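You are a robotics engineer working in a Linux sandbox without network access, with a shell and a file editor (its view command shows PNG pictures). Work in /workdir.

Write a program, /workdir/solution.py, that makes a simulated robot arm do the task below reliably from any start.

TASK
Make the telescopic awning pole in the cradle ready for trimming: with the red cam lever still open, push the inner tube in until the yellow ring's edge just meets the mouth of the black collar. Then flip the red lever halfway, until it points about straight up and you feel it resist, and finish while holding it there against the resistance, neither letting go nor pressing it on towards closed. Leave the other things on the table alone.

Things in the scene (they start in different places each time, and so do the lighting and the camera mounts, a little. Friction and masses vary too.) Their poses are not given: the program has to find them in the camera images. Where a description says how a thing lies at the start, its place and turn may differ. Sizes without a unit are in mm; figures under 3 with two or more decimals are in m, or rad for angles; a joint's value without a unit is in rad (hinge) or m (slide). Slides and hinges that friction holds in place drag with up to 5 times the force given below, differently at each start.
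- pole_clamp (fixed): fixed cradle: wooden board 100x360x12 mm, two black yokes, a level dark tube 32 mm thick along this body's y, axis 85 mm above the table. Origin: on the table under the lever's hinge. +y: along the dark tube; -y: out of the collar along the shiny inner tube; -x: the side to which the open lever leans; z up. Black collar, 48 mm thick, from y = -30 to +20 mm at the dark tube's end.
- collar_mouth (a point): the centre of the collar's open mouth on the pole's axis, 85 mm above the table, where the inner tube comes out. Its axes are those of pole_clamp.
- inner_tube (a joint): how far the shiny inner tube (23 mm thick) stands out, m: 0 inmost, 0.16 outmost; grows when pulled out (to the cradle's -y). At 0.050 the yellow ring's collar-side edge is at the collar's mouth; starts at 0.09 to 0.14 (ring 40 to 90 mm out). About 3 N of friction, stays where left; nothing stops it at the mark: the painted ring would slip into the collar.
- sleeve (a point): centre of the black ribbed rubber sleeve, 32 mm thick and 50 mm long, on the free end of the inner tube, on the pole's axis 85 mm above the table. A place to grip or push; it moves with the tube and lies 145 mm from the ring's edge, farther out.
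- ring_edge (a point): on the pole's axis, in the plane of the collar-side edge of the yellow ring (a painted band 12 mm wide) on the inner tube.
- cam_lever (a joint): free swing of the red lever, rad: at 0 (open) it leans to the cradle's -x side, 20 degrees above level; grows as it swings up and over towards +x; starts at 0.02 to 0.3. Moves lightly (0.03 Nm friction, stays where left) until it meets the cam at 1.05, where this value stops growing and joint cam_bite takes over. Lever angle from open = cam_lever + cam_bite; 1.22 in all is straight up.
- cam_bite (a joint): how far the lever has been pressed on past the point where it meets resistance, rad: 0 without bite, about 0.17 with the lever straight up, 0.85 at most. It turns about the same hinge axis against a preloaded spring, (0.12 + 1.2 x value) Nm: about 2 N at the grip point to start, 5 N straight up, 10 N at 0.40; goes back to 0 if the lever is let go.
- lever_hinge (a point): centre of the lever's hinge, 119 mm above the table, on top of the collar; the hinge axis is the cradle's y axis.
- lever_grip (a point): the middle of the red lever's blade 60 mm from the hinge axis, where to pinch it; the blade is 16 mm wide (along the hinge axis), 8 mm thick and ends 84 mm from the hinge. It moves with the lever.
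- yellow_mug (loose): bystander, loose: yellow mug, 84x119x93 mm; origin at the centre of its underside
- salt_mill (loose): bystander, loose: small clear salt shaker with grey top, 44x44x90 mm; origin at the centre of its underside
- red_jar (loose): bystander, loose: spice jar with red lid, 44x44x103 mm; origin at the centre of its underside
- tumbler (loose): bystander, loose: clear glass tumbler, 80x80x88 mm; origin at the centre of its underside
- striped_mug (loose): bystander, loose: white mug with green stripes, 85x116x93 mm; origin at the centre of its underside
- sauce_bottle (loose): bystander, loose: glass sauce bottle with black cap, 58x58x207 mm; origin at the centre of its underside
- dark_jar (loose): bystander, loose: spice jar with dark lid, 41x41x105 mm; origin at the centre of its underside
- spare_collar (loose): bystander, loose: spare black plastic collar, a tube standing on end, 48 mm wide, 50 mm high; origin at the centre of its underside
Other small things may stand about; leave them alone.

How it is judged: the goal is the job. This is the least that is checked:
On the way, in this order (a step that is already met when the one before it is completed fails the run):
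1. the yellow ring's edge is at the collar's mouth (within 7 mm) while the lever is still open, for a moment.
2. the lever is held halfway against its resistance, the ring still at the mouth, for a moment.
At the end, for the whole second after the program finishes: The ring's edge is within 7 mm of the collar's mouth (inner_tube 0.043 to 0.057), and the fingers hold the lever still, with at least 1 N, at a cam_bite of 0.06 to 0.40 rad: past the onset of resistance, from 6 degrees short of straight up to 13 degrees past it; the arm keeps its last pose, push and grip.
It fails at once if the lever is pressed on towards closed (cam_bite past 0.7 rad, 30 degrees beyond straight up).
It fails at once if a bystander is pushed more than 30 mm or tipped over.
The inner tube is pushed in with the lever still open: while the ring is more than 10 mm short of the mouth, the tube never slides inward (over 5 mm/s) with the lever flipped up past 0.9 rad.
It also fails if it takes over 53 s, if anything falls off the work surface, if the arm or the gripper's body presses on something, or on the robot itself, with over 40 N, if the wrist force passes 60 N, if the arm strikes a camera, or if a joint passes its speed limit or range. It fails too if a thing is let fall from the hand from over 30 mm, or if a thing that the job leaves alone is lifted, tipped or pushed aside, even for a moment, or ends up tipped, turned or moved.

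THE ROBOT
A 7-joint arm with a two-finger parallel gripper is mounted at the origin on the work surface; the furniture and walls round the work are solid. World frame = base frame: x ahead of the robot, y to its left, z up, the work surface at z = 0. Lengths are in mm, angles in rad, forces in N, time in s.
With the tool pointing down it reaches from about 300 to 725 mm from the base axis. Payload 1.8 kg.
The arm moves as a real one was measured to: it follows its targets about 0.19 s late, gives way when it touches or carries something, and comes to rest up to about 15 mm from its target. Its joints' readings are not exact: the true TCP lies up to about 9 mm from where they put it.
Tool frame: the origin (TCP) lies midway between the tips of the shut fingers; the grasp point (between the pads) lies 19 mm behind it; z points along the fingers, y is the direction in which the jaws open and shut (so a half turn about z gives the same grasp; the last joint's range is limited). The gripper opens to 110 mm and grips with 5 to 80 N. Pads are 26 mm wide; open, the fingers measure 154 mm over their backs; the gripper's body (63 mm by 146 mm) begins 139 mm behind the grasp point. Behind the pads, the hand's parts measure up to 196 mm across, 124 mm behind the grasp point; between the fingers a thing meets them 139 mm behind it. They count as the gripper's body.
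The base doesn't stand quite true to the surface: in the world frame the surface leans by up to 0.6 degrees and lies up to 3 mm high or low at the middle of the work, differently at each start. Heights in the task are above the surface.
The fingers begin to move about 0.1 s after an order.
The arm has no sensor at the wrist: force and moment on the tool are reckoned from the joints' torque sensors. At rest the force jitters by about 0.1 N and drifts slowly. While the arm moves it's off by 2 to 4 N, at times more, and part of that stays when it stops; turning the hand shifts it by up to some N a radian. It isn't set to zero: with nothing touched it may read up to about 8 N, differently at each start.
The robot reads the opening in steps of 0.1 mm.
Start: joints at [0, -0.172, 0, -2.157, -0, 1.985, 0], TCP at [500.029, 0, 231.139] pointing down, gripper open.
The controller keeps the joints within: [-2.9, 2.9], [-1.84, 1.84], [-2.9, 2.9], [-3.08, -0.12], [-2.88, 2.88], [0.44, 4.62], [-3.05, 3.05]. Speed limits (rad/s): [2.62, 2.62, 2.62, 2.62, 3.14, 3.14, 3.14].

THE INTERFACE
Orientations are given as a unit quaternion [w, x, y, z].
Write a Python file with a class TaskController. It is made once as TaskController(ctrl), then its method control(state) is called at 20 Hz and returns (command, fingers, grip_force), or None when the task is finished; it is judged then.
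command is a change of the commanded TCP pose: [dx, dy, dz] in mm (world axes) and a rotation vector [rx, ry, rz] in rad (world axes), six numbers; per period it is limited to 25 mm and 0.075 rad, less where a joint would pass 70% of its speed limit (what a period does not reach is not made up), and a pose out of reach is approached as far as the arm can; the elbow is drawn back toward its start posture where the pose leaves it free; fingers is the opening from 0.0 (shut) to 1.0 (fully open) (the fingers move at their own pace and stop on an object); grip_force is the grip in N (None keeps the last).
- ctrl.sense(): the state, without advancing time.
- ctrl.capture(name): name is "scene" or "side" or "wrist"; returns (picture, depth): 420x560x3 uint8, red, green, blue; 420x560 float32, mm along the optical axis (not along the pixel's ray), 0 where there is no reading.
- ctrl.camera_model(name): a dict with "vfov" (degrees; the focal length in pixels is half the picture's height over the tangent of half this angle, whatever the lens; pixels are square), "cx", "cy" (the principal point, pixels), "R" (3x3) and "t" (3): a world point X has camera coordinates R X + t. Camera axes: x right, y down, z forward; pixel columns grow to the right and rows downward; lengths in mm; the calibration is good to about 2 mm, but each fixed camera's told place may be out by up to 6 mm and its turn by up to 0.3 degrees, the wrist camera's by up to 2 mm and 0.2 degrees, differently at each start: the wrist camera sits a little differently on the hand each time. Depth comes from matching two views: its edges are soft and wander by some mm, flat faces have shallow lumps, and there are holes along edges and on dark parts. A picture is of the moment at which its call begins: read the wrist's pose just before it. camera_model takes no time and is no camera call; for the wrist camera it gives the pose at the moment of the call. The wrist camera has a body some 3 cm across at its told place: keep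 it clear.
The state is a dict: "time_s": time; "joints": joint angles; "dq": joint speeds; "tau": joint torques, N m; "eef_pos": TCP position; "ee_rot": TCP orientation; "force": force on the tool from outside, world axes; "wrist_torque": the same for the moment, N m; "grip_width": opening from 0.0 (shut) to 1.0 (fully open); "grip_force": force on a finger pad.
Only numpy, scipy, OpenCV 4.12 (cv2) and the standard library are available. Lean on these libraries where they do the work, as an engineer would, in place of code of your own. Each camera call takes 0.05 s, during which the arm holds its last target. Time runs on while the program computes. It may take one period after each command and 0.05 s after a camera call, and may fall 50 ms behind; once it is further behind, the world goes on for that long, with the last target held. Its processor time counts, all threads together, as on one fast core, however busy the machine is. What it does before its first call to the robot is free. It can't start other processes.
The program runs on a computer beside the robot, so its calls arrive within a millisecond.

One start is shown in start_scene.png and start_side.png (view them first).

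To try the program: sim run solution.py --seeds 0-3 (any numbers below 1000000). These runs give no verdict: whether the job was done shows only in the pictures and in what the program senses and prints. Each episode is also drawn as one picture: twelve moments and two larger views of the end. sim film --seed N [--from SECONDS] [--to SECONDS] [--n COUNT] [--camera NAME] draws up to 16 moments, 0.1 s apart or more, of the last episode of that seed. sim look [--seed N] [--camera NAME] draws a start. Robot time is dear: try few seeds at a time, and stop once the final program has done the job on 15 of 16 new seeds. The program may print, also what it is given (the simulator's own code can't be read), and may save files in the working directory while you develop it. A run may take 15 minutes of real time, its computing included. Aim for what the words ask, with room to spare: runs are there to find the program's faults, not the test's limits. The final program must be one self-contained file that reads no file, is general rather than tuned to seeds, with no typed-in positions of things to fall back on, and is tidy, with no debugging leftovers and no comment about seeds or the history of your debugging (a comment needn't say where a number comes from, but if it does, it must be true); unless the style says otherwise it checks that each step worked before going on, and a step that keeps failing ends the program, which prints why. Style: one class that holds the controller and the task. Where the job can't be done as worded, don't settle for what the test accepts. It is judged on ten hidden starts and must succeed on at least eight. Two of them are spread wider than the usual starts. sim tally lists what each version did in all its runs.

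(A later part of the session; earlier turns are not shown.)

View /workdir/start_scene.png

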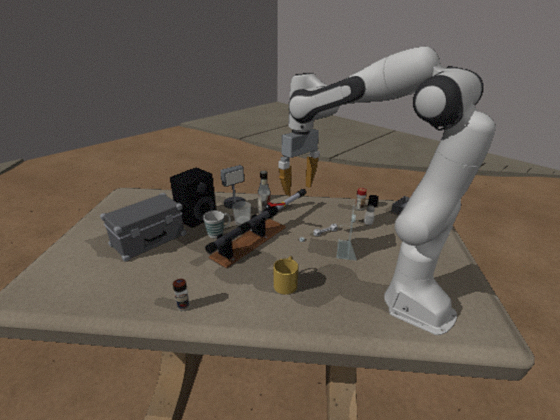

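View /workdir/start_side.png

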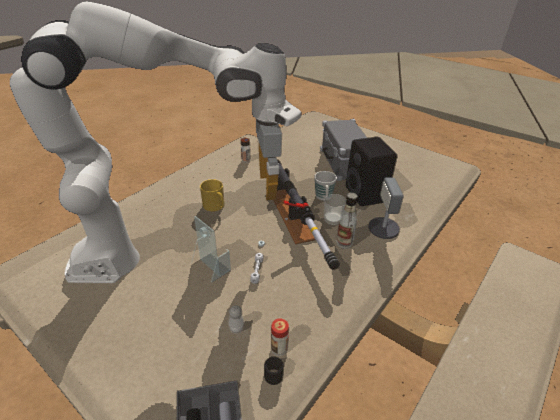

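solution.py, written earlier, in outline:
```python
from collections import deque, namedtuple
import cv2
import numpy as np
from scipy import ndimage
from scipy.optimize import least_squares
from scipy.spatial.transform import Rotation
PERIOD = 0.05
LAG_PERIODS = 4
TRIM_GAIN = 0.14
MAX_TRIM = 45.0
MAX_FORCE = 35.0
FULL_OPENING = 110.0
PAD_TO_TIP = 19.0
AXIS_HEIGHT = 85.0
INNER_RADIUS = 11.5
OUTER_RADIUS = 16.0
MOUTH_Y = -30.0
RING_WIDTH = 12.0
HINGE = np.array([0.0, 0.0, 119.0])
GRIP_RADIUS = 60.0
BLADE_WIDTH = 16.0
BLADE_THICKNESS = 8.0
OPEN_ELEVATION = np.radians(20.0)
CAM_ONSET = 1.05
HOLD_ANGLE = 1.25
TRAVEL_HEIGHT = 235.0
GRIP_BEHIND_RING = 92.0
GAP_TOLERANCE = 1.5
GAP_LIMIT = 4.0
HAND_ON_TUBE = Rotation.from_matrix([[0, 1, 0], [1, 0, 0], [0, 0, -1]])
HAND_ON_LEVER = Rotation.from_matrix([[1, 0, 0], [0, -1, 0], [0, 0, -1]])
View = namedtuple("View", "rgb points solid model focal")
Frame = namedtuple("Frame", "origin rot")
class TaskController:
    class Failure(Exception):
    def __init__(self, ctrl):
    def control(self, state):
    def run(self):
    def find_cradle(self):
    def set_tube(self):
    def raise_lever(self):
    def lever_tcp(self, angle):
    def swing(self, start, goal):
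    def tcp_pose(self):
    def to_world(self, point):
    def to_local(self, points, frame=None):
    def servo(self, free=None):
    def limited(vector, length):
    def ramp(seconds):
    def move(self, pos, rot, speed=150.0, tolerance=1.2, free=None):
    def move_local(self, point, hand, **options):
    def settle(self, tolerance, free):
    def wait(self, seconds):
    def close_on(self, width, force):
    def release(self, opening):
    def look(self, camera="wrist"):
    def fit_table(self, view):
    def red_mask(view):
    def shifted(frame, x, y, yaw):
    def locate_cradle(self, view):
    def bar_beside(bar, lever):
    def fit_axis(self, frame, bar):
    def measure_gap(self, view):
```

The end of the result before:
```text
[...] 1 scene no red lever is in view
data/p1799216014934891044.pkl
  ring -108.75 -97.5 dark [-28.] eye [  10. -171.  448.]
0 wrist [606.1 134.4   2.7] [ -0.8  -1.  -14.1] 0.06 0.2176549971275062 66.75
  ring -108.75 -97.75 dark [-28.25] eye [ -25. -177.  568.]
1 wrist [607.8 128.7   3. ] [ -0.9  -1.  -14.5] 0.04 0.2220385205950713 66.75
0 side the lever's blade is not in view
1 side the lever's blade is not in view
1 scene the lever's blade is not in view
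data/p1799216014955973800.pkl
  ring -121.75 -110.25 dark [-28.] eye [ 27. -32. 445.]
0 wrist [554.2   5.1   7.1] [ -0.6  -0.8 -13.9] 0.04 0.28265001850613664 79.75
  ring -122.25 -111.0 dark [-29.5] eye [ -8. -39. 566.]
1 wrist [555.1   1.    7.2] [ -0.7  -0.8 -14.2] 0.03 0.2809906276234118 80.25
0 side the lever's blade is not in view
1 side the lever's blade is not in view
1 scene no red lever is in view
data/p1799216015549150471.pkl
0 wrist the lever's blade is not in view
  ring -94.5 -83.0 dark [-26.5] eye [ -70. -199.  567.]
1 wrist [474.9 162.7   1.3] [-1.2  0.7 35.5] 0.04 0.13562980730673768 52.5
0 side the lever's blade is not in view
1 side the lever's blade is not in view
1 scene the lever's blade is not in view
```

```bash
cd /workdir; cat solution.py devtail.py > dev.py; sim run dev.py --seeds 0-1
```

```text
seed 0: ran (35.6 s, 0.45 s of it while the program computed)
  peaks (forces smoothed over 0.04 s; joint_speed as a share of its limit): {'wrist_N': 13.27, 'joint_speed': 0.45}
  printed:
      ring -121.75 -111.0 dark [-29.5] eye [ 26. -62. 460.]
    gap 79.75
    width 19.56705882352941 50.01410186290741
      ring -116.75 -105.25 dark [-55.75] eye [  24. -134.  291.]
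    gap 74.75 11.6583
      ring -47.25 -35.75 dark [-23.] eye [ 25. -62. 292.]
    gap 5.25 14.0583
      ring -41.0 -29.5 dark [-23.] eye [ 24. -56. 292.]
    gap -1.0 16.1583
      ring -46.75 -35.75 dark [-29.] eye [ 24. -59. 441.]
    gap 4.75
      ring -47.25 -36.0 dark [-29.25] eye [  9. -26. 428.]
    lever 0.27907521950098074 gap 5.25
    width 13.976470588235292 12.05141860376898
    0.9 [-2.10329759  5.05165092 -7.65673333] 29.875
    1.25 [-6.79692514  3.71757257  1.11651151] 33.125
    data/r63402441.pkl
seed 1: ran (37.08 s, 0.43 s of it while the program computed)
  peaks (forces smoothed over 0.04 s; joint_speed as a share of its limit): {'wrist_N': 16.36, 'joint_speed': 0.43}
  printed:
      ring -96.5 -85.0 dark [-30.] eye [ 24. -63. 454.]
    gap 54.5
    width 19.56705882352941 49.99977193772793
      ring -91.25 -79.5 dark [-30.5] eye [  26. -109.  292.]
    gap 49.25 11.2167
      ring -43.5 -31.75 dark [-23.25] eye [ 25. -61. 293.]
    gap 1.5 14.2667
      ring -43.5 -31.75 dark [-23.] eye [ 25. -61. 293.]
    gap 1.5 16.3667
      ring -43.25 -31.5 dark [-23.] eye [ 25. -61. 293.]
    gap 1.25 18.3667
      ring -49.0 -37.25 dark [-28.] eye [ 26. -60. 440.]
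    gap 7.0
      ring -49.5 -38.0 dark [-28.5] eye [  4. -31. 429.]
    lever 0.14335682775405217 gap 7.5
    width 13.976470588235292 11.987431709277985
    0.9 [-4.3926421  -0.71857387  1.31309942] 31.425
    1.25 [-9.2150658   0.08707619 13.16711537] 34.675
    data/r63477124.pkl
seed 0 drawn, picture: /workdir/pics/film_6_0.png
seed 1 drawn, picture: /workdir/pics/film_6_1.png
2 run
```

```bash
cd /workdir; cat > an.py <<'E'
import pickle,sys,numpy as np,cv2
from solution import *
np.set_printoptions(suppress=True,precision=1,linewidth=200)
log,views=pickle.load(open(sys.argv[1],'rb'))
ims=[]
for t,cam,v,fr,st in views:
    im=v['rgb'][...,::-1].copy(); cv2.putText(im,f'{t:.1f}',(5,20),0,.7,(255,0,0),2); ims.append(im)
while len(ims)%3: ims.append(0*ims[0])
cv2.imwrite('m.png',np.vstack([np.hstack(ims[i:i+3]) for i in range(0,len(ims),3)]))
if len(sys.argv)>2:
  for st,ref,tp,tr,op,fr in log[::int(sys.argv[2])]:
    if fr is None: continue
    R=fr[1].as_matrix()
    print(f"{st['time_s']:.2f}",'pos',(st['eef_pos']-fr[0])@R,'err',(st['eef_pos']-ref)@R,'trim',tp@R,np.degrees(tr),'F',st['force']@R,round(st['grip_width']*110,1),round(st['grip_force']))
E
python3 an.py data/r63477124.pkl 4
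```

View /workdir/m.png

View /workdir/pics/film_6_1.png

```text
1.74 pos [-120.7 -122.9  359. ] err [-2.5  1.4  3.1] trim [-5.5  3.9  2.2] [-0.  1.  0.] F [-1.4 -2.9 -0.3] 109.9 0
1.94 pos [-120.6 -123.   357.1] err [-5.4  1.4  4.3] trim [-4.3  3.1  1.3] [-0.   1.   0.1] F [-1.6 -2.7  0.3] 75.1 0
2.14 pos [-120.  -122.5  353.6] err [-10.7   1.9   6.9] trim [-2.2  2.3  0.8] [-0.   0.9  0.6] F [-2.3 -2.4 -0.8] 70.1 0
2.34 pos [-116.7 -119.3  347.5] err [-16.1   5.2   9.6] trim [1.5 0.2 0.4] [-0.   0.4  1.4] F [-0.8 -1.9 -1.1] 70.0 0
2.54 pos [-105.1 -119.   339.5] err [-15.2   5.5  12.6] trim [ 4.8 -3.  -0.4] [-0.1 -0.2  2.3] F [-0.8 -1.6 -0.7] 70.0 0
2.74 pos [ -90.1 -121.2  328.6] err [-12.4   3.4  14.3] trim [ 5.7 -5.4 -1.3] [-0.3 -0.4  3. ] F [-0.1 -1.7 -1.6] 70.0 0
2.94 pos [ -76.3 -123.6  315.4] err [-11.9   1.1  14.6] trim [ 5.2 -6.4 -2.1] [-0.6 -0.5  3.6] F [ 0.7  0.2 -0.4] 70.0 0
3.14 pos [ -63.4 -124.7  301.3] err [-12.5   0.   14.3] trim [ 4.5 -6.5 -2.4] [-0.8 -0.4  4. ] F [ 3.2  0.7 -0.5] 70.0 0
3.34 pos [ -50.7 -124.5  286.9] err [-13.    0.3  13.3] trim [ 4.3 -6.5 -2.5] [-0.9 -0.4  4.3] F [ 1.8  1.5 -0.9] 70.0 0
3.54 pos [ -38.7 -124.   272.7] err [-12.8   0.9  11.3] trim [ 4.5 -6.9 -2.2] [-0.9 -0.4  4.3] F [ 3.5  1.8 -2. ] 70.0 0
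3.74 pos [ -27.5 -123.7  259.9] err [-11.9   1.2   8.9] trim [ 5.3 -7.5 -1.4] [-0.9 -0.5  4.2] F [ 3.   3.2 -1.1] 70.0 0
3.94 pos [ -17.1 -124.4  249.9] err [-9.4  0.5  7. ] trim [ 6.2 -7.9 -0.7] [-0.9 -0.5  3.9] F [2.9 3.1 0.7] 70.0 0
4.14 pos [  -8.3 -125.6  242.2] err [-5.9 -0.6  4.7] trim [ 6.7 -7.8 -0.3] [-0.9 -0.6  3.5] F [ 2.2  4.6 -0.8] 70.0 0
4.34 pos [  -2.2 -126.3  236.7] err [-2.1 -1.3  1.6] trim [ 6.8 -7.2  0.1] [-0.9 -0.7  3. ] F [ 0.8  6.1 -1.3] 70.0 0
4.54 pos [   0.8 -126.3  234.1] err [ 0.8 -1.3 -0.9] trim [ 6.4 -6.4  0.7] [-0.9 -0.8  2.4] F [ 0.7  4.3 -1.8] 70.0 0
4.92 pos [  -2.1 -130.6  233.3] err [1.6 1.4 3.6] trim [ 5.6 -6.   1.1] [-0.9 -0.8  1.6] F [ 1.   4.4 -0.7] 70.0 0
5.12 pos [  -0.9 -131.3  232.8] err [ 2.1  9.4 20.5] trim [ 4.4 -5.9  0.6] [-0.9 -0.9  0.8] F [1.4 5.3 0.8] 56.3 0
5.32 pos [   2.6 -137.9  222.4] err [ 4.5 15.3 35.4] trim [ 1.8 -7.2 -3.9] [-0.8 -0.7  0.2] F [2.9 6.1 1.8] 56.0 0
5.52 pos [   1.8 -152.1  193.8] err [ 2.7 13.7 32.2] trim [-0.9 -8.3 -8.8] [-0.8 -0.5  0.1] F [3.1 5.  0.4] 56.0 0
5.72 pos [  -1.4 -167.4  160. ] err [-1.2  7.  15.7] trim [-1.5 -7.9 -9.7] [-0.6 -0.4  0.5] F [ 1.4  4.3 -1. ] 56.0 0
5.92 pos [  -3.  -177.9  137. ] err [-3.  -1.4 -3. ] trim [-0.3 -6.3 -6.6] [-0.4 -0.6  0.8] F [ 1.9  5.7 -0.5] 56.0 0
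6.12 pos [  -2.8 -180.7  131.4] err [-2.8 -4.2 -8.6] trim [ 1.3 -4.  -1.9] [-0.  -0.8  1. ] F [ 1.7  5.2 -0.2] 56.0 0
6.32 pos [  -1.8 -180.8  132.8] err [-1.8 -4.3 -7.2] trim [ 2.5 -1.6  2.5] [ 0.3 -1.   0.9] F [ 0.8  6.3 -1.3] 56.0 0
6.52 pos [   0.4 -180.   136.9] err [ 0.4 -3.5 -3.1] trim [2.8 0.6 5.2] [ 0.5 -1.   0.8] F [ 1.7  4.1 -1.6] 56.0 0
6.72 pos [   2.3 -179.5  140.8] err [ 2.3 -3.   0.8] trim [1.8 2.3 5.5] [ 0.8 -0.7  0.5] F [ 2.2  4.7 -1.3] 56.0 0
6.92 pos [   3.  -179.   141.9] err [ 3.  -2.5  1.9] trim [0.3 3.8 4.5] [ 1.  -0.3  0.3] F [ 2.7  4.7 -1.7] 56.0 0
7.12 pos [   3.1 -178.8  141.9] err [ 3.1 -2.3  1.9] trim [-1.5  5.1  3.5] [1.  0.  0.2] F [ 2.6  4.1 -1.1] 56.0 0
7.32 pos [   3.1 -178.8  141.8] err [ 3.1 -2.3  1.8] trim [-3.2  6.4  2.4] [1.  0.4 0.1] F [ 2.3  4.  -0.9] 56.0 0
7.52 pos [   2.7 -178.3  141.6] err [ 2.7 -1.8  3.8] trim [-4.9  7.6  1.5] [1.  0.7 0.1] F [ 1.8  4.6 -0.4] 56.0 0
7.72 pos [   0.8 -176.8  139.8] err [ 0.8 -0.3 11.4] trim [-5.8  8.1  0.6] [0.9 1.  0. ] F [3.1 3.8 0.4] 56.0 0
7.92 pos [  -4.2 -173.5  133.5] err [-4.2  3.  19.8] trim [-4.7  7.2 -1.6] [0.9 0.9 0. ] F [ 1.8  3.6 -0. ] 56.0 0
8.12 pos [  -7.8 -171.3  120.1] err [-7.8  5.2 22.9] trim [-0.6  4.4 -5.1] [ 0.9  0.2 -0. ] F [1.7 4.7 1.3] 56.0 0
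8.32 pos [  -4.4 -173.5   99.8] err [-4.4  3.  17.2] trim [ 2.6  2.2 -7.5] [ 0.9 -0.3 -0. ] F [ 1.6  3.5 -0.1] 56.0 0
8.52 pos [  -1.3 -175.5   79.9] err [-1.3  1.   6.7] trim [ 3.9  1.3 -7.1] [ 0.9 -0.6 -0.1] F [ 1.8  5.  -0. ] 56.0 0
8.72 pos [   0.3 -176.6   68.3] err [ 0.3 -0.1 -2.7] trim [ 4.   1.1 -4.6] [ 0.9 -0.8 -0.1] F [ 1.5  5.  -0.5] 56.0 0
8.92 pos [   1.  -177.    66.5] err [ 1.  -0.5 -4.5] trim [ 3.6  1.3 -2. ] [ 0.9 -0.8 -0.1] F [1.5 5.4 0.2] 56.0 0
9.12 pos [   1.3 -177.1   66.6] err [ 1.3 -0.6 -4.4] trim [2.9 1.7 0.5] [ 0.9 -0.9 -0.1] F [ 1.4  5.1 -0.1] 56.0 0
9.32 pos [   1.6 -177.1   67.1] err [ 1.6 -0.6 -3.9] trim [2.1 2.  2.8] [ 0.8 -0.9 -0.2] F [ 1.7  5.8 -0.3] 56.0 0
9.52 pos [   2.5 -177.7   69.4] err [ 2.5 -1.2 -1.6] trim [0.9 2.5 4.3] [ 0.8 -0.9 -0.2] F [ 1.9  4.8 -0.7] 56.0 0
9.72 pos [   3.3 -178.2   71.6] err [ 3.3 -1.7  0.6] trim [-0.8  3.4  4.3] [ 0.7 -0.7 -0.2] F [ 2.4  5.2 -0.3] 56.0 0
9.92 pos [   3.5 -178.3   72.1] err [ 3.5 -1.8  1.1] trim [-2.7  4.4  3.7] [ 0.6 -0.4 -0.3] F [ 1.3  5.3 -0.5] 56.0 0
10.12 pos [   2.5 -177.6   71.3] err [ 2.5 -1.1  0.3] trim [-4.4  5.2  3.3] [ 0.6 -0.2 -0.3] F [ 1.8  4.6 -0.4] 56.0 0
10.32 pos [   1.5 -176.9   70.4] err [ 1.5 -0.4 -0.6] trim [-4.7  5.3  3.3] [ 0.6 -0.1 -0.3] F [ 2.4  3.8 -0.3] 56.0 0
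10.52 pos [   1.3 -176.6   70.3] err [ 1.3 -0.1 -0.7] trim [-4.7  5.3  3.3] [ 0.6 -0.1 -0.3] F [ 6.   2.9 -1.9] 19.6 50
10.72 pos [   1.4 -176.6   70.3] err [ 1.4 -0.1 -0.7] trim [-4.7  5.3  3.3] [ 0.6 -0.1 -0.3] F [ 5.4  2.3 -2.4] 19.6 50
10.92 pos [   1.4 -176.6   70.3] err [ 1.4 -0.1 -0.7] trim [-4.7  5.3  3.3] [ 0.6 -0.1 -0.3] F [ 5.5  2.2 -2.4] 19.6 50
11.12 pos [   1.4 -176.6   70.3] err [ 1.4 -0.1 -0.7] trim [-4.7  5.3  3.3] [ 0.6 -0.1 -0.3] F [ 5.5  2.2 -2.3] 19.6 50
11.37 pos [   1.4 -176.6   70.3] err [ 1.4 -1.1 -0.7] trim [-4.7  5.3  3.3] [ 0.6 -0.1 -0.3] F [ 5.5  2.1 -2.3] 19.6 50
11.57 pos [   1.4 -176.5   70.3] err [ 1.4 -5.6 -0.7] trim [-4.7  5.6  3.3] [ 0.6 -0.1 -0.3] F [ 5.   1.4 -2.5] 19.6 50
11.77 pos [   1.4 -176.3   70.3] err [  1.4 -12.7  -0.7] trim [-4.7  7.6  3.3] [ 0.6 -0.1 -0.3] F [ 4.4 -0.8 -2.4] 19.6 50
11.97 pos [   1.6 -176.    70.2] err [  1.6 -21.   -0.8] trim [-4.7 12.9  3.3] [ 0.6 -0.1 -0.3] F [ 3.7 -4.9 -2.6] 19.6 50
12.17 pos [   1.7 -168.7   70.4] err [  1.7 -22.5  -0.6] trim [-4.7 20.8  3.3] [ 0.6 -0.1 -0.3] F [ 3.1 -5.3 -3.5] 19.6 50
12.37 pos [   1.8 -152.5   70.8] err [  1.8 -13.6  -0.2] trim [-4.7 26.2  3.3] [ 0.6 -0.1 -0.3] F [ 1.6 -4.4 -2.9] 19.6 50
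12.57 pos [   1.9 -136.8   71.2] err [ 1.9 -2.5  0.2] trim [-4.7 26.7  3.3] [ 0.6 -0.1 -0.3] F [ 3.1 -3.2 -1.7] 19.6 50
12.77 pos [   1.9 -129.2   71.3] err [1.9 4.2 0.3] trim [-4.7 24.1  3.3] [ 0.6 -0.1 -0.3] F [ 2.6 -2.3 -2.3] 19.6 50
12.97 pos [   1.9 -128.6   71.3] err [1.9 4.8 0.3] trim [-4.7 21.4  3.3] [ 0.6 -0.1 -0.3] F [ 3.2 -2.6 -2.6] 19.6 50
13.17 pos [   1.9 -128.6   71.3] err [1.9 4.8 0.3] trim [-4.7 18.7  3.3] [ 0.6 -0.1 -0.3] F [ 3.3 -2.2 -2.5] 19.6 50
13.37 pos [   1.9 -128.7   71.4] err [1.9 4.7 0.4] trim [-4.7 16.1  3.3] [ 0.6 -0.1 -0.3] F [ 3.9 -1.4 -2.3] 19.6 50
13.57 pos [   1.9 -128.7   71.3] err [1.9 4.6 0.3] trim [-4.7 13.5  3.3] [ 0.6 -0.1 -0.3] F [ 4.4 -0.3 -2.3] 19.6 50
13.77 pos [   1.8 -128.8   71.4] err [1.8 4.6 0.4] trim [-4.7 10.9  3.3] [ 0.6 -0.1 -0.3] F [ 4.9  0.7 -2.4] 19.6 50
13.97 pos [   1.8 -128.9   71.4] err [1.8 4.5 0.4] trim [-4.7  8.4  3.3] [ 0.6 -0.1 -0.3] F [ 5.2  1.8 -2.5] 19.6 50
14.17 pos [   1.8 -128.9   71.4] err [1.8 4.4 0.4] trim [-4.7  5.9  3.3] [ 0.6 -0.1 -0.3] F [ 5.7  2.6 -2.5] 19.6 50
14.42 pos [   1.8 -129.    71.4] err [1.8 3.3 0.4] trim [-4.7  3.5  3.3] [ 0.6 -0.1 -0.3] F [ 5.9  3.7 -3. ] 19.6 50
14.62 pos [   1.8 -129.    71.4] err [1.8 0.2 0.4] trim [-4.7  1.3  3.3] [ 0.6 -0.1 -0.3] F [ 6.   3.9 -3. ] 19.6 50
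14.82 pos [   1.8 -129.    71.4] err [ 1.8 -1.5  0.4] trim [-4.7  0.5  3.3] [ 0.6 -0.1 -0.3] F [ 6.   3.8 -3. ] 19.6 50
15.02 pos [   1.8 -129.    71.4] err [ 1.8 -1.6  0.4] trim [-4.7  1.2  3.3] [ 0.6 -0.1 -0.3] F [ 6.   3.7 -2.9] 19.6 50
15.22 pos [   1.8 -129.    71.4] err [ 1.8 -1.5  0.4] trim [-4.7  2.   3.3] [ 0.6 -0.1 -0.3] F [ 6.1  4.  -3. ] 19.6 50
15.42 pos [   1.8 -129.    71.4] err [ 1.8 -1.5  0.4] trim [-4.7  2.9  3.3] [ 0.6 -0.1 -0.3] F [ 6.   3.5 -2.9] 19.6 50
15.62 pos [   1.8 -129.    71.4] err [ 1.8 -1.5  0.4] trim [-4.7  3.7  3.3] [ 0.6 -0.1 -0.3] F [ 5.8  3.2 -3. ] 19.6 50
15.82 pos [   1.8 -128.9   71.4] err [ 1.8 -1.5  0.4] trim [-4.7  4.6  3.3] [ 0.6 -0.1 -0.3] F [ 5.6  2.9 -3.1] 19.6 50
16.02 pos [   1.8 -128.9   71.4] err [ 1.8 -1.5  0.4] trim [-4.7  5.4  3.3] [ 0.6 -0.1 -0.3] F [ 5.3  2.7 -3. ] 19.6 50
16.22 pos [   1.8 -128.9   71.4] err [ 1.8 -1.4  0.4] trim [-4.7  6.2  3.3] [ 0.6 -0.1 -0.3] F [ 4.9  2.3 -3. ] 19.6 50
16.47 pos [   1.8 -128.9   71.4] err [ 1.8 -1.4  0.4] trim [-4.7  7.   3.3] [ 0.6 -0.1 -0.3] F [ 4.8  2.  -3. ] 19.6 50
16.67 pos [   1.9 -128.9   71.4] err [ 1.9 -1.5  0.4] trim [-4.7  7.8  3.3] [ 0.6 -0.1 -0.3] F [ 4.6  1.8 -3.1] 19.6 50
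16.87 pos [   1.9 -128.8   71.4] err [ 1.9 -1.4  0.4] trim [-4.7  8.6  3.3] [ 0.6 -0.1 -0.3] F [ 4.4  1.4 -3. ] 19.6 50
17.07 pos [   1.9 -128.8   71.4] err [ 1.9 -1.5  0.4] trim [-4.7  9.4  3.3] [ 0.6 -0.1 -0.3] F [ 4.1  1.2 -3.1] 19.6 50
17.27 pos [   1.9 -128.8   71.4] err [ 1.9 -1.4  0.4] trim [-4.7 10.2  3.3] [ 0.6 -0.1 -0.3] F [ 4.   0.9 -3. ] 19.6 50
17.47 pos [   1.9 -128.8   71.4] err [ 1.9 -1.4  0.4] trim [-4.7 11.   3.3] [ 0.6 -0.1 -0.3] F [ 3.8  0.6 -3.1] 19.6 50
17.67 pos [   1.9 -128.7   71.4] err [ 1.9 -1.4  0.4] trim [-4.7 11.8  3.3] [ 0.6 -0.1 -0.3] F [ 3.7  0.4 -3.1] 19.6 50
17.87 pos [   1.9 -128.7   71.4] err [ 1.9 -1.4  0.4] trim [-4.7 12.5  3.3] [ 0.6 -0.1 -0.3] F [ 3.7  0.1 -3. ] 19.6 50
18.07 pos [   1.9 -128.7   71.4] err [ 1.9 -1.3  0.4] trim [-4.7 13.3  3.3] [ 0.6 -0.1 -0.3] F [ 3.4 -0.  -2.9] 19.6 50
18.27 pos [   1.9 -128.7   71.4] err [ 1.9 -1.3  0.4] trim [-4.7 14.   3.3] [ 0.6 -0.1 -0.3] F [ 3.2 -0.5 -3. ] 19.6 50
18.57 pos [   1.9 -128.7   71.4] err [ 1.9 -1.3  0.4] trim [-4.7 14.2  3.3] [ 0.6 -0.1 -0.3] F [ 3.  -0.6 -2.7] 19.6 50
18.77 pos [   1.5 -122.4   70.3] err [ 1.5  4.9 -0.7] trim [-4.7 14.2  3.3] [ 0.6 -0.1 -0.3] F [ 2.4  3.6 -1.4] 54.6 0
18.97 pos [   1.4 -118.7   70.1] err [ 1.4  8.6 -0.9] trim [-4.7 14.2  3.3] [ 0.6 -0.1 -0.3] F [ 1.6  2.3 -0.7] 56.0 0
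19.17 pos [   1.4 -118.8   70.4] err [ 1.4  8.6 -4.6] trim [-5.3 10.6  3.6] [ 0.4 -0.1 -0.5] F [ 1.2  2.  -0.7] 56.0 0
19.37 pos [   1.5 -120.2   72.1] err [  1.5   7.2 -20. ] trim [-6.1  6.1  4.4] [ 0.3  0.1 -0.8] F [ 3.1  2.9 -2.1] 56.0 0
19.57 pos [  -1.1 -123.    83.6] err [ -1.1   4.3 -35.6] trim [-6.2  3.1  8.2] [ 0.1  0.3 -0.9] F [ 1.9  4.3 -2.9] 56.0 0
19.77 pos [  -1.6 -125.9  112.9] err [ -1.6   1.5 -38.2] trim [-5.2  1.7 12.5] [ 0.   0.4 -0.8] F [ 2.   3.8 -3.5] 56.0 0
19.97 pos [  -0.4 -128.3  151.6] err [ -0.4  -1.  -29.7] trim [-4.7  1.7 13.7] [ 0.   0.4 -0.7] F [ 2.2  4.3 -1.7] 56.0 0
20.17 pos [  -0.5 -129.7  186.6] err [ -0.5  -2.4 -17.4] trim [-4.5  2.8 11.5] [ 0.   0.5 -0.4] F [ 2.1  4.7 -1.2] 56.0 0
20.37 pos [  -1.1 -130.1  209.8] err [-1.1 -2.8 -4.7] trim [-4.   4.3  8.2] [ 0.1  0.7 -0.2] F [ 2.6  5.2 -1.9] 56.0 0
20.57 pos [  -0.5 -129.3  219. ] err [-0.5 -2.   4. ] trim [-3.5  5.6  5.4] [0.1 0.9 0. ] F [ 2.4  2.8 -0.8] 56.0 0
20.82 pos [  -0.4 -127.5  219.1] err [-0.  -0.8  4.1] trim [-3.3  6.2  3.1] [0.2 1.  0.2] F [ 0.9  2.4 -0.2] 56.0 0
21.02 pos [  -0.4 -127.2  218.9] err [ 2.5 -6.2  4.2] trim [-3.1  6.2  0.8] [0.2 1.  0.2] F [ 1.   2.3 -0.3] 78.2 0
21.22 pos [  -1.4 -124.9  216.8] err [  6.6 -14.5   2.5] trim [-3.6  7.7 -0.9] [ 0.3  1.  -0.4] F [ 2.5  1.7 -0.5] 79.9 0
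21.42 pos [  -4.3 -115.1  211.1] err [ 10.7 -19.6  -2.6] trim [-5.3 10.3 -0.3] [ 0.4  0.7 -1.4] F [ 3.5  2.8 -0.2] 80.0 0
21.62 pos [-11.7 -97.7 209.5] err [ 11.6 -19.9  -3.6] trim [-7.4 12.2  2.2] [ 0.6 -0.1 -2.4] F [ 2.4  2.4 -1.6] 80.0 0
21.82 pos [-23.1 -76.7 213.1] err [  9.2 -17.8   0.7] trim [-8.2 12.2  3.2] [ 0.8 -0.9 -3.3] F [ 4.2  2.3 -0.4] 80.0 0
22.02 pos [-33.5 -56.3 215.9] err [  7.4 -15.9   4.3] trim [-7.7 11.   1.8] [ 0.9 -1.4 -3.8] F [ 3.   0.3 -0.6] 80.0 0
22.22 pos [-42.8 -36.9 214.5] err [  5.9 -12.9   3.5] trim [-6.8  9.2 -0.1] [ 0.9 -1.5 -4.1] F [ 3.1 -0.9 -0.7] 80.0 0
22.42 pos [-50.9 -20.2 211.5] err [ 3.9 -9.2  1. ] trim [-5.6  7.1 -0.9] [ 0.9 -1.5 -4.1] F [ 1.7 -0.8 -1.4] 80.0 0
22.62 pos [-57.2  -8.3 209.7] err [ 1.5 -5.4 -0.4] trim [-4.3  5.3 -0.7] [ 0.9 -1.4 -3.8] F [ 1.7 -0.8 -1. ] 80.0 0
22.82 pos [-61.   -2.  209.6] err [-1.  -2.  -0.4] trim [-3.   4.4 -0.3] [ 0.9 -1.3 -3.2] F [ 1.7 -2.9 -0.7] 80.0 0
23.02 pos [-62.3  -1.  210. ] err [-2.3 -1.   0. ] trim [-1.7  4.7 -0.2] [ 0.9 -1.1 -2.4] F [ 2.3 -0.8 -0.1] 80.0 0
23.38 pos [-61.9  -3.  207.2] err [-2.3 -0.4  3.2] trim [-0.5  5.  -0.2] [ 0.9 -0.9 -1.4] F [ 2.  -1.6 -0. ] 70.9 0
23.57 pos [-61.3  -1.3 206.8] err [-2.6  1.  12. ] trim [ 0.5  4.6 -1. ] [ 0.9 -0.8 -0.5] F [ 2.5 -1.   0. ] 46.4 0
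23.77 pos [-59.8   0.4 200.9] err [-2.2  2.2 19.5] trim [ 1.3  3.4 -3.9] [ 0.7 -0.5  0.3] F [ 1.5 -1.6  0.2] 46.0 0
23.98 pos [-57.6   1.3 185.8] err [-1.4  2.6 20.1] trim [ 1.5  1.7 -6.9] [ 0.5 -0.4  0.8] F [ 1.8 -0.7 -0. ] 46.0 0
24.18 pos [-55.4   1.8 166.2] err [-0.6  2.6 15.8] trim [ 1.2 -0.1 -8. ] [ 0.1 -0.3  1.1] F [ 1.1 -0.4  1.8] 46.0 0
24.38 pos [-53.9   1.3 148.2] err [-0.2  1.7 10.4] trim [ 0.7 -1.6 -7.2] [-0.2 -0.5  1.2] F [ 1.8 -0.2 -0.4] 46.0 0
24.57 pos [-53.2   0.4 135.1] err [-0.2  0.4  4.9] trim [ 0.3 -2.2 -5.7] [-0.4 -0.7  1. ] F [ 2.  -1.6 -0.4] 46.0 0
24.77 pos [-52.9  -0.2 127.8] err [-0.1 -0.2 -0.6] trim [ 0.2 -2.3 -4.3] [-0.5 -0.9  0.6] F [ 1.5 -1.2 -0.1] 46.0 0
24.98 pos [-52.9  -0.4 126.3] err [-0.  -0.4 -2.1] trim [ 0.2 -2.1 -3.1] [-0.5 -1.   0.2] F [ 1.3 -1.7  0.1] 46.0 0
25.18 pos [-52.5  -0.4 126.4] err [ 0.3 -0.4 -2. ] trim [ 0.1 -1.9 -2. ] [-0.5 -1.1 -0.2] F [ 1.9 -2.   0.6] 46.0 0
25.38 pos [-52.4  -0.1 126.4] err [ 0.5 -0.1 -1.9] trim [-0.2 -1.8 -0.9] [-0.5 -1.2 -0.4] F [ 1.8 -1.3 -0.2] 46.0 0
25.57 pos [-52.3   0.1 126.5] err [ 0.6  0.1 -1.9] trim [-0.5 -1.8  0.2] [-0.5 -1.2 -0.4] F [ 1.8 -1.5  0. ] 46.0 0
25.77 pos [-52.3  -0.  126.6] err [ 0.6 -0.  -1.8] trim [-0.8 -1.8  1.2] [-0.4 -1.3 -0.4] F [ 2.2 -1.6  0.1] 46.0 0
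25.98 pos [-52.2  -0.2 126.8] err [ 0.6 -0.2 -1.6] trim [-1.1 -1.8  2.2] [-0.4 -1.3 -0.4] F [ 2.4 -1.8 -0.5] 46.0 0
26.18 pos [-51.8  -0.3 127.8] err [ 1.  -0.3 -0.6] trim [-1.6 -1.6  2.7] [-0.4 -1.3 -0.3] F [ 1.5 -1.4 -1.3] 46.0 0
26.43 pos [-51.4  -0.4 128.9] err [ 1.5 -0.4  0.5] trim [-1.8 -1.6  2.8] [-0.4 -1.3 -0.3] F [ 1.5 -1.9 -1.7] 46.0 0
26.62 pos [-51.7   3.5 128.4] err [1.2 3.5 0.1] trim [-1.8 -1.6  2.8] [-0.4 -1.3 -0.3] F [ 1.2 -2.2 -0.9] 13.9 12
26.82 pos [-51.7   3.1 128.7] err [1.1 3.1 0.3] trim [-1.8 -1.6  2.8] [-0.4 -1.3 -0.3] F [ 1.9 -0.2 -1.4] 14.0 12
27.02 pos [-51.8   3.  128.7] err [1.1 3.  0.3] trim [-1.8 -1.6  2.8] [-0.4 -1.3 -0.3] F [ 2.  -0.2 -1.9] 14.0 12
27.23 pos [-51.7   3.1 128.7] err [1.1 3.1 0.3] trim [-1.8 -1.6  2.8] [-0.4 -1.3 -0.3] F [ 1.8 -0.5 -1.9] 14.0 12
27.48 pos [-51.7   3.1 128.7] err [ 0.9  3.1 -0.2] trim [-2.2 -1.6  2.6] [-0.4 -1.3 -0.3] F [ 1.7 -0.4 -1.8] 14.0 12
27.68 pos [-51.7   3.1 128.7] err [-0.3  3.1 -2.2] trim [-2.8 -1.6  2.5] [-0.4 -1.3 -0.3] F [ 1.5 -0.6 -2. ] 14.0 12
27.88 pos [-51.7   3.1 128.7] err [-2.4  3.1 -5.5] trim [-3.  -1.6  3.2] [-0.4 -1.3 -0.3] F [ 1.5 -0.5 -2.1] 14.0 12
28.07 pos [-51.1   3.2 129.8] err [-5.1  3.2 -8.8] trim [-2.3 -1.6  5.3] [-0.4 -1.3 -0.3] F [ 1.3 -1.3 -2.7] 14.0 12
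28.27 pos [-49.3   3.1 132.4] err [ -7.6   3.1 -10.7] trim [-0.7 -1.6  8.4] [-0.4 -1.3 -0.3] F [-0.5 -1.5 -4. ] 14.0 12
28.48 pos [-46.3   3.  137.3] err [ -9.6   3.  -10.1] trim [ 1.7 -1.6 11.9] [-0.4 -1.3 -0.3] F [ 0.  -2.1 -6.4] 14.0 12
28.68 pos [-40.2   2.8 145.1] err [-8.7  2.8 -6. ] trim [ 3.9 -1.6 13.9] [-0.4 -1.3 -0.3] F [ 0.7 -1.4 -9.3] 14.1 12
28.88 pos [-34.8   2.6 150.3] err [-8.3  2.6 -3.5] trim [ 5.7 -1.6 14.6] [-0.4 -1.3 -0.3] F [ 0.1 -0.7 -8.9] 14.2 12
29.07 pos [-30.6   2.5 153.5] err [-8.1  2.5 -2.1] trim [ 7.9 -1.6 14.9] [-0.4 -1.3 -0.3] F [ 0.1 -0.9 -7.2] 14.2 12
29.27 pos [-26.2   2.3 156.4] err [-6.3  2.3 -0.2] trim [10.  -1.6 14.7] [-0.4 -1.3 -0.3] F [-1.5 -0.9 -6.5] 14.2 12
29.48 pos [-22.4   2.3 158.4] err [-3.4  2.3  1.5] trim [11.7 -1.6 13.9] [-0.4 -1.3 -0.3] F [-2.6 -0.7 -5.1] 14.2 12
29.68 pos [-19.9   2.2 159.5] err [-1.   2.2  2.5] trim [12.6 -1.6 12.6] [-0.4 -1.3 -0.3] F [-2.7 -1.1 -3.7] 14.2 12
29.88 pos [-19.2   2.2 159.7] err [-0.3  2.2  2.8] trim [12.8 -1.6 11.1] [-0.4 -1.3 -0.3] F [-4.2 -1.2 -3.3] 14.2 12
30.07 pos [-19.2   2.2 159.6] err [-0.3  2.2  2.7] trim [12.9 -1.6  9.6] [-0.4 -1.3 -0.3] F [-4.3 -1.2 -2.2] 14.2 12
30.27 pos [-19.3   2.2 159.6] err [-0.3  2.2  2.6] trim [13.1 -1.6  8.1] [-0.4 -1.3 -0.3] F [-4.3 -1.  -1.7] 14.2 12
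30.48 pos [-19.3   2.2 159.5] err [-0.3  2.2  2.6] trim [13.3 -1.6  6.6] [-0.4 -1.3 -0.3] F [-3.9 -0.7 -0.9] 14.2 12
30.68 pos [-19.3   2.2 159.5] err [-0.3  2.2  2.5] trim [13.4 -1.6  5.2] [-0.4 -1.3 -0.3] F [-4.  -0.7 -0.4] 14.2 12
30.88 pos [-19.3   2.2 159.4] err [-0.3  2.2  2.5] trim [13.6 -1.6  3.8] [-0.4 -1.3 -0.3] F [-4.  -0.7  0.5] 14.2 12
31.07 pos [-19.3   2.2 159.3] err [-0.3  2.2  2.4] trim [13.7 -1.6  3.1] [-0.4 -1.3 -0.3] F [-4.3 -0.7  1.1] 14.2 12
31.27 pos [-19.3   2.2 159.3] err [-0.3  2.2  2.4] trim [13.7 -1.6  3.1] [-0.4 -1.3 -0.3] F [-4.6 -0.9  1.3] 14.2 12
31.52 pos [-19.3   2.2 159.3] err [-0.6  2.2  2.3] trim [13.8 -1.6  2.4] [-0.4 -1.3 -0.3] F [-4.4 -0.7  1.2] 14.2 12
31.73 pos [-19.3   2.1 159.3] err [-2.8  2.1  1.6] trim [14.  -1.6  1.1] [-0.4 -1.3 -0.3] F [-5.2 -0.5  2. ] 14.2 12
31.93 pos [-18.8   2.1 159.4] err [-6.3  2.1  0.7] trim [14.9 -1.6  0. ] [-0.4 -1.3 -0.3] F [-6.6 -0.1  2.6] 14.2 12
32.12 pos [-15.1   2.1 160.4] err [-7.6  2.1  0.9] trim [16.5 -1.6 -0.9] [-0.4 -1.3 -0.3] F [-6.3 -0.4  2.7] 14.2 12
32.33 pos [ -7.3   2.1 162.1] err [-4.5  2.1  2.2] trim [17.  -1.6 -2.1] [-0.4 -1.3 -0.3] F [-5.9 -0.3  3.9] 14.2 12
32.52 pos [ -1.3   2.  162.7] err [-1.8  2.   2.7] trim [16.2 -1.6 -3.7] [-0.4 -1.3 -0.3] F [-7.5  0.8  6.7] 14.2 12
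32.73 pos [  0.6   2.  162.7] err [-1.1  2.   2.7] trim [15.8 -1.6 -5.2] [-0.4 -1.3 -0.3] F [-8.5  0.4  8.1] 14.2 12
32.92 pos [  1.    2.  162.7] err [-0.7  2.   2.7] trim [16.1 -1.6 -6.7] [-0.4 -1.3 -0.3] F [-8.8  0.3  8.7] 14.2 12
33.12 pos [  1.3   2.  162.6] err [-0.4  2.   2.6] trim [16.4 -1.6 -8.2] [-0.4 -1.3 -0.3] F [-9.   0.5  8.8] 14.2 12
33.33 pos [  1.6   2.  162.6] err [-0.1  2.   2.6] trim [16.5 -1.6 -9.7] [-0.4 -1.3 -0.3] F [-9.1  0.5 10.1] 14.2 12
33.52 pos [  1.5   2.  162.5] err [-0.1  2.   2.5] trim [ 16.5  -1.6 -11.1] [-0.4 -1.3 -0.3] F [-9.2  0.7 10.7] 14.2 12
33.73 pos [  1.6   2.  162.5] err [-0.1  2.   2.5] trim [ 16.6  -1.6 -12.5] [-0.4 -1.3 -0.3] F [-9.3  0.5 11.4] 14.2 12
33.92 pos [  1.6   2.  162.4] err [-0.1  2.   2.4] trim [ 16.7  -1.6 -13.9] [-0.4 -1.3 -0.3] F [-8.8  0.6 11.3] 14.2 12
34.12 pos [  1.9   2.  162.3] err [0.2 2.  2.3] trim [ 16.6  -1.6 -15.2] [-0.4 -1.3 -0.3] F [-9.   0.  12.3] 14.2 12
34.33 pos [  1.9   2.  162.3] err [0.2 2.  2.3] trim [ 16.5  -1.6 -15.8] [-0.4 -1.3 -0.3] F [-9.   0.1 12.9] 14.2 12
34.52 pos [  1.9   2.  162.3] err [0.2 2.  2.3] trim [ 16.5  -1.6 -15.8] [-0.4 -1.3 -0.3] F [-9.2  0.  13. ] 14.2 12
34.73 pos [  2.    2.2 162.3] err [0.3 2.2 2.3] trim [ 16.5  -1.6 -15.8] [-0.4 -1.3 -0.3] F [-9.3  0.1 13.2] 13.8 25
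34.92 pos [  2.    2.2 162.3] err [0.3 2.2 2.3] trim [ 16.5  -1.6 -15.8] [-0.4 -1.3 -0.3] F [-8.9 -0.  12.7] 13.8 25
35.12 pos [  2.    2.2 162.3] err [0.3 2.2 2.3] trim [ 16.5  -1.6 -15.8] [-0.4 -1.3 -0.3] F [-8.9  0.  12.9] 13.8 25
35.33 pos [  2.    2.2 162.3] err [0.3 2.2 2.3] trim [ 16.5  -1.6 -15.8] [-0.4 -1.3 -0.3] F [-9.  0. 13.] 13.8 25
35.52 pos [  2.    2.2 162.3] err [0.3 2.2 2.3] trim [ 16.5  -1.6 -15.8] [-0.4 -1.3 -0.3] F [-8.9  0.  12.9] 13.8 25
```

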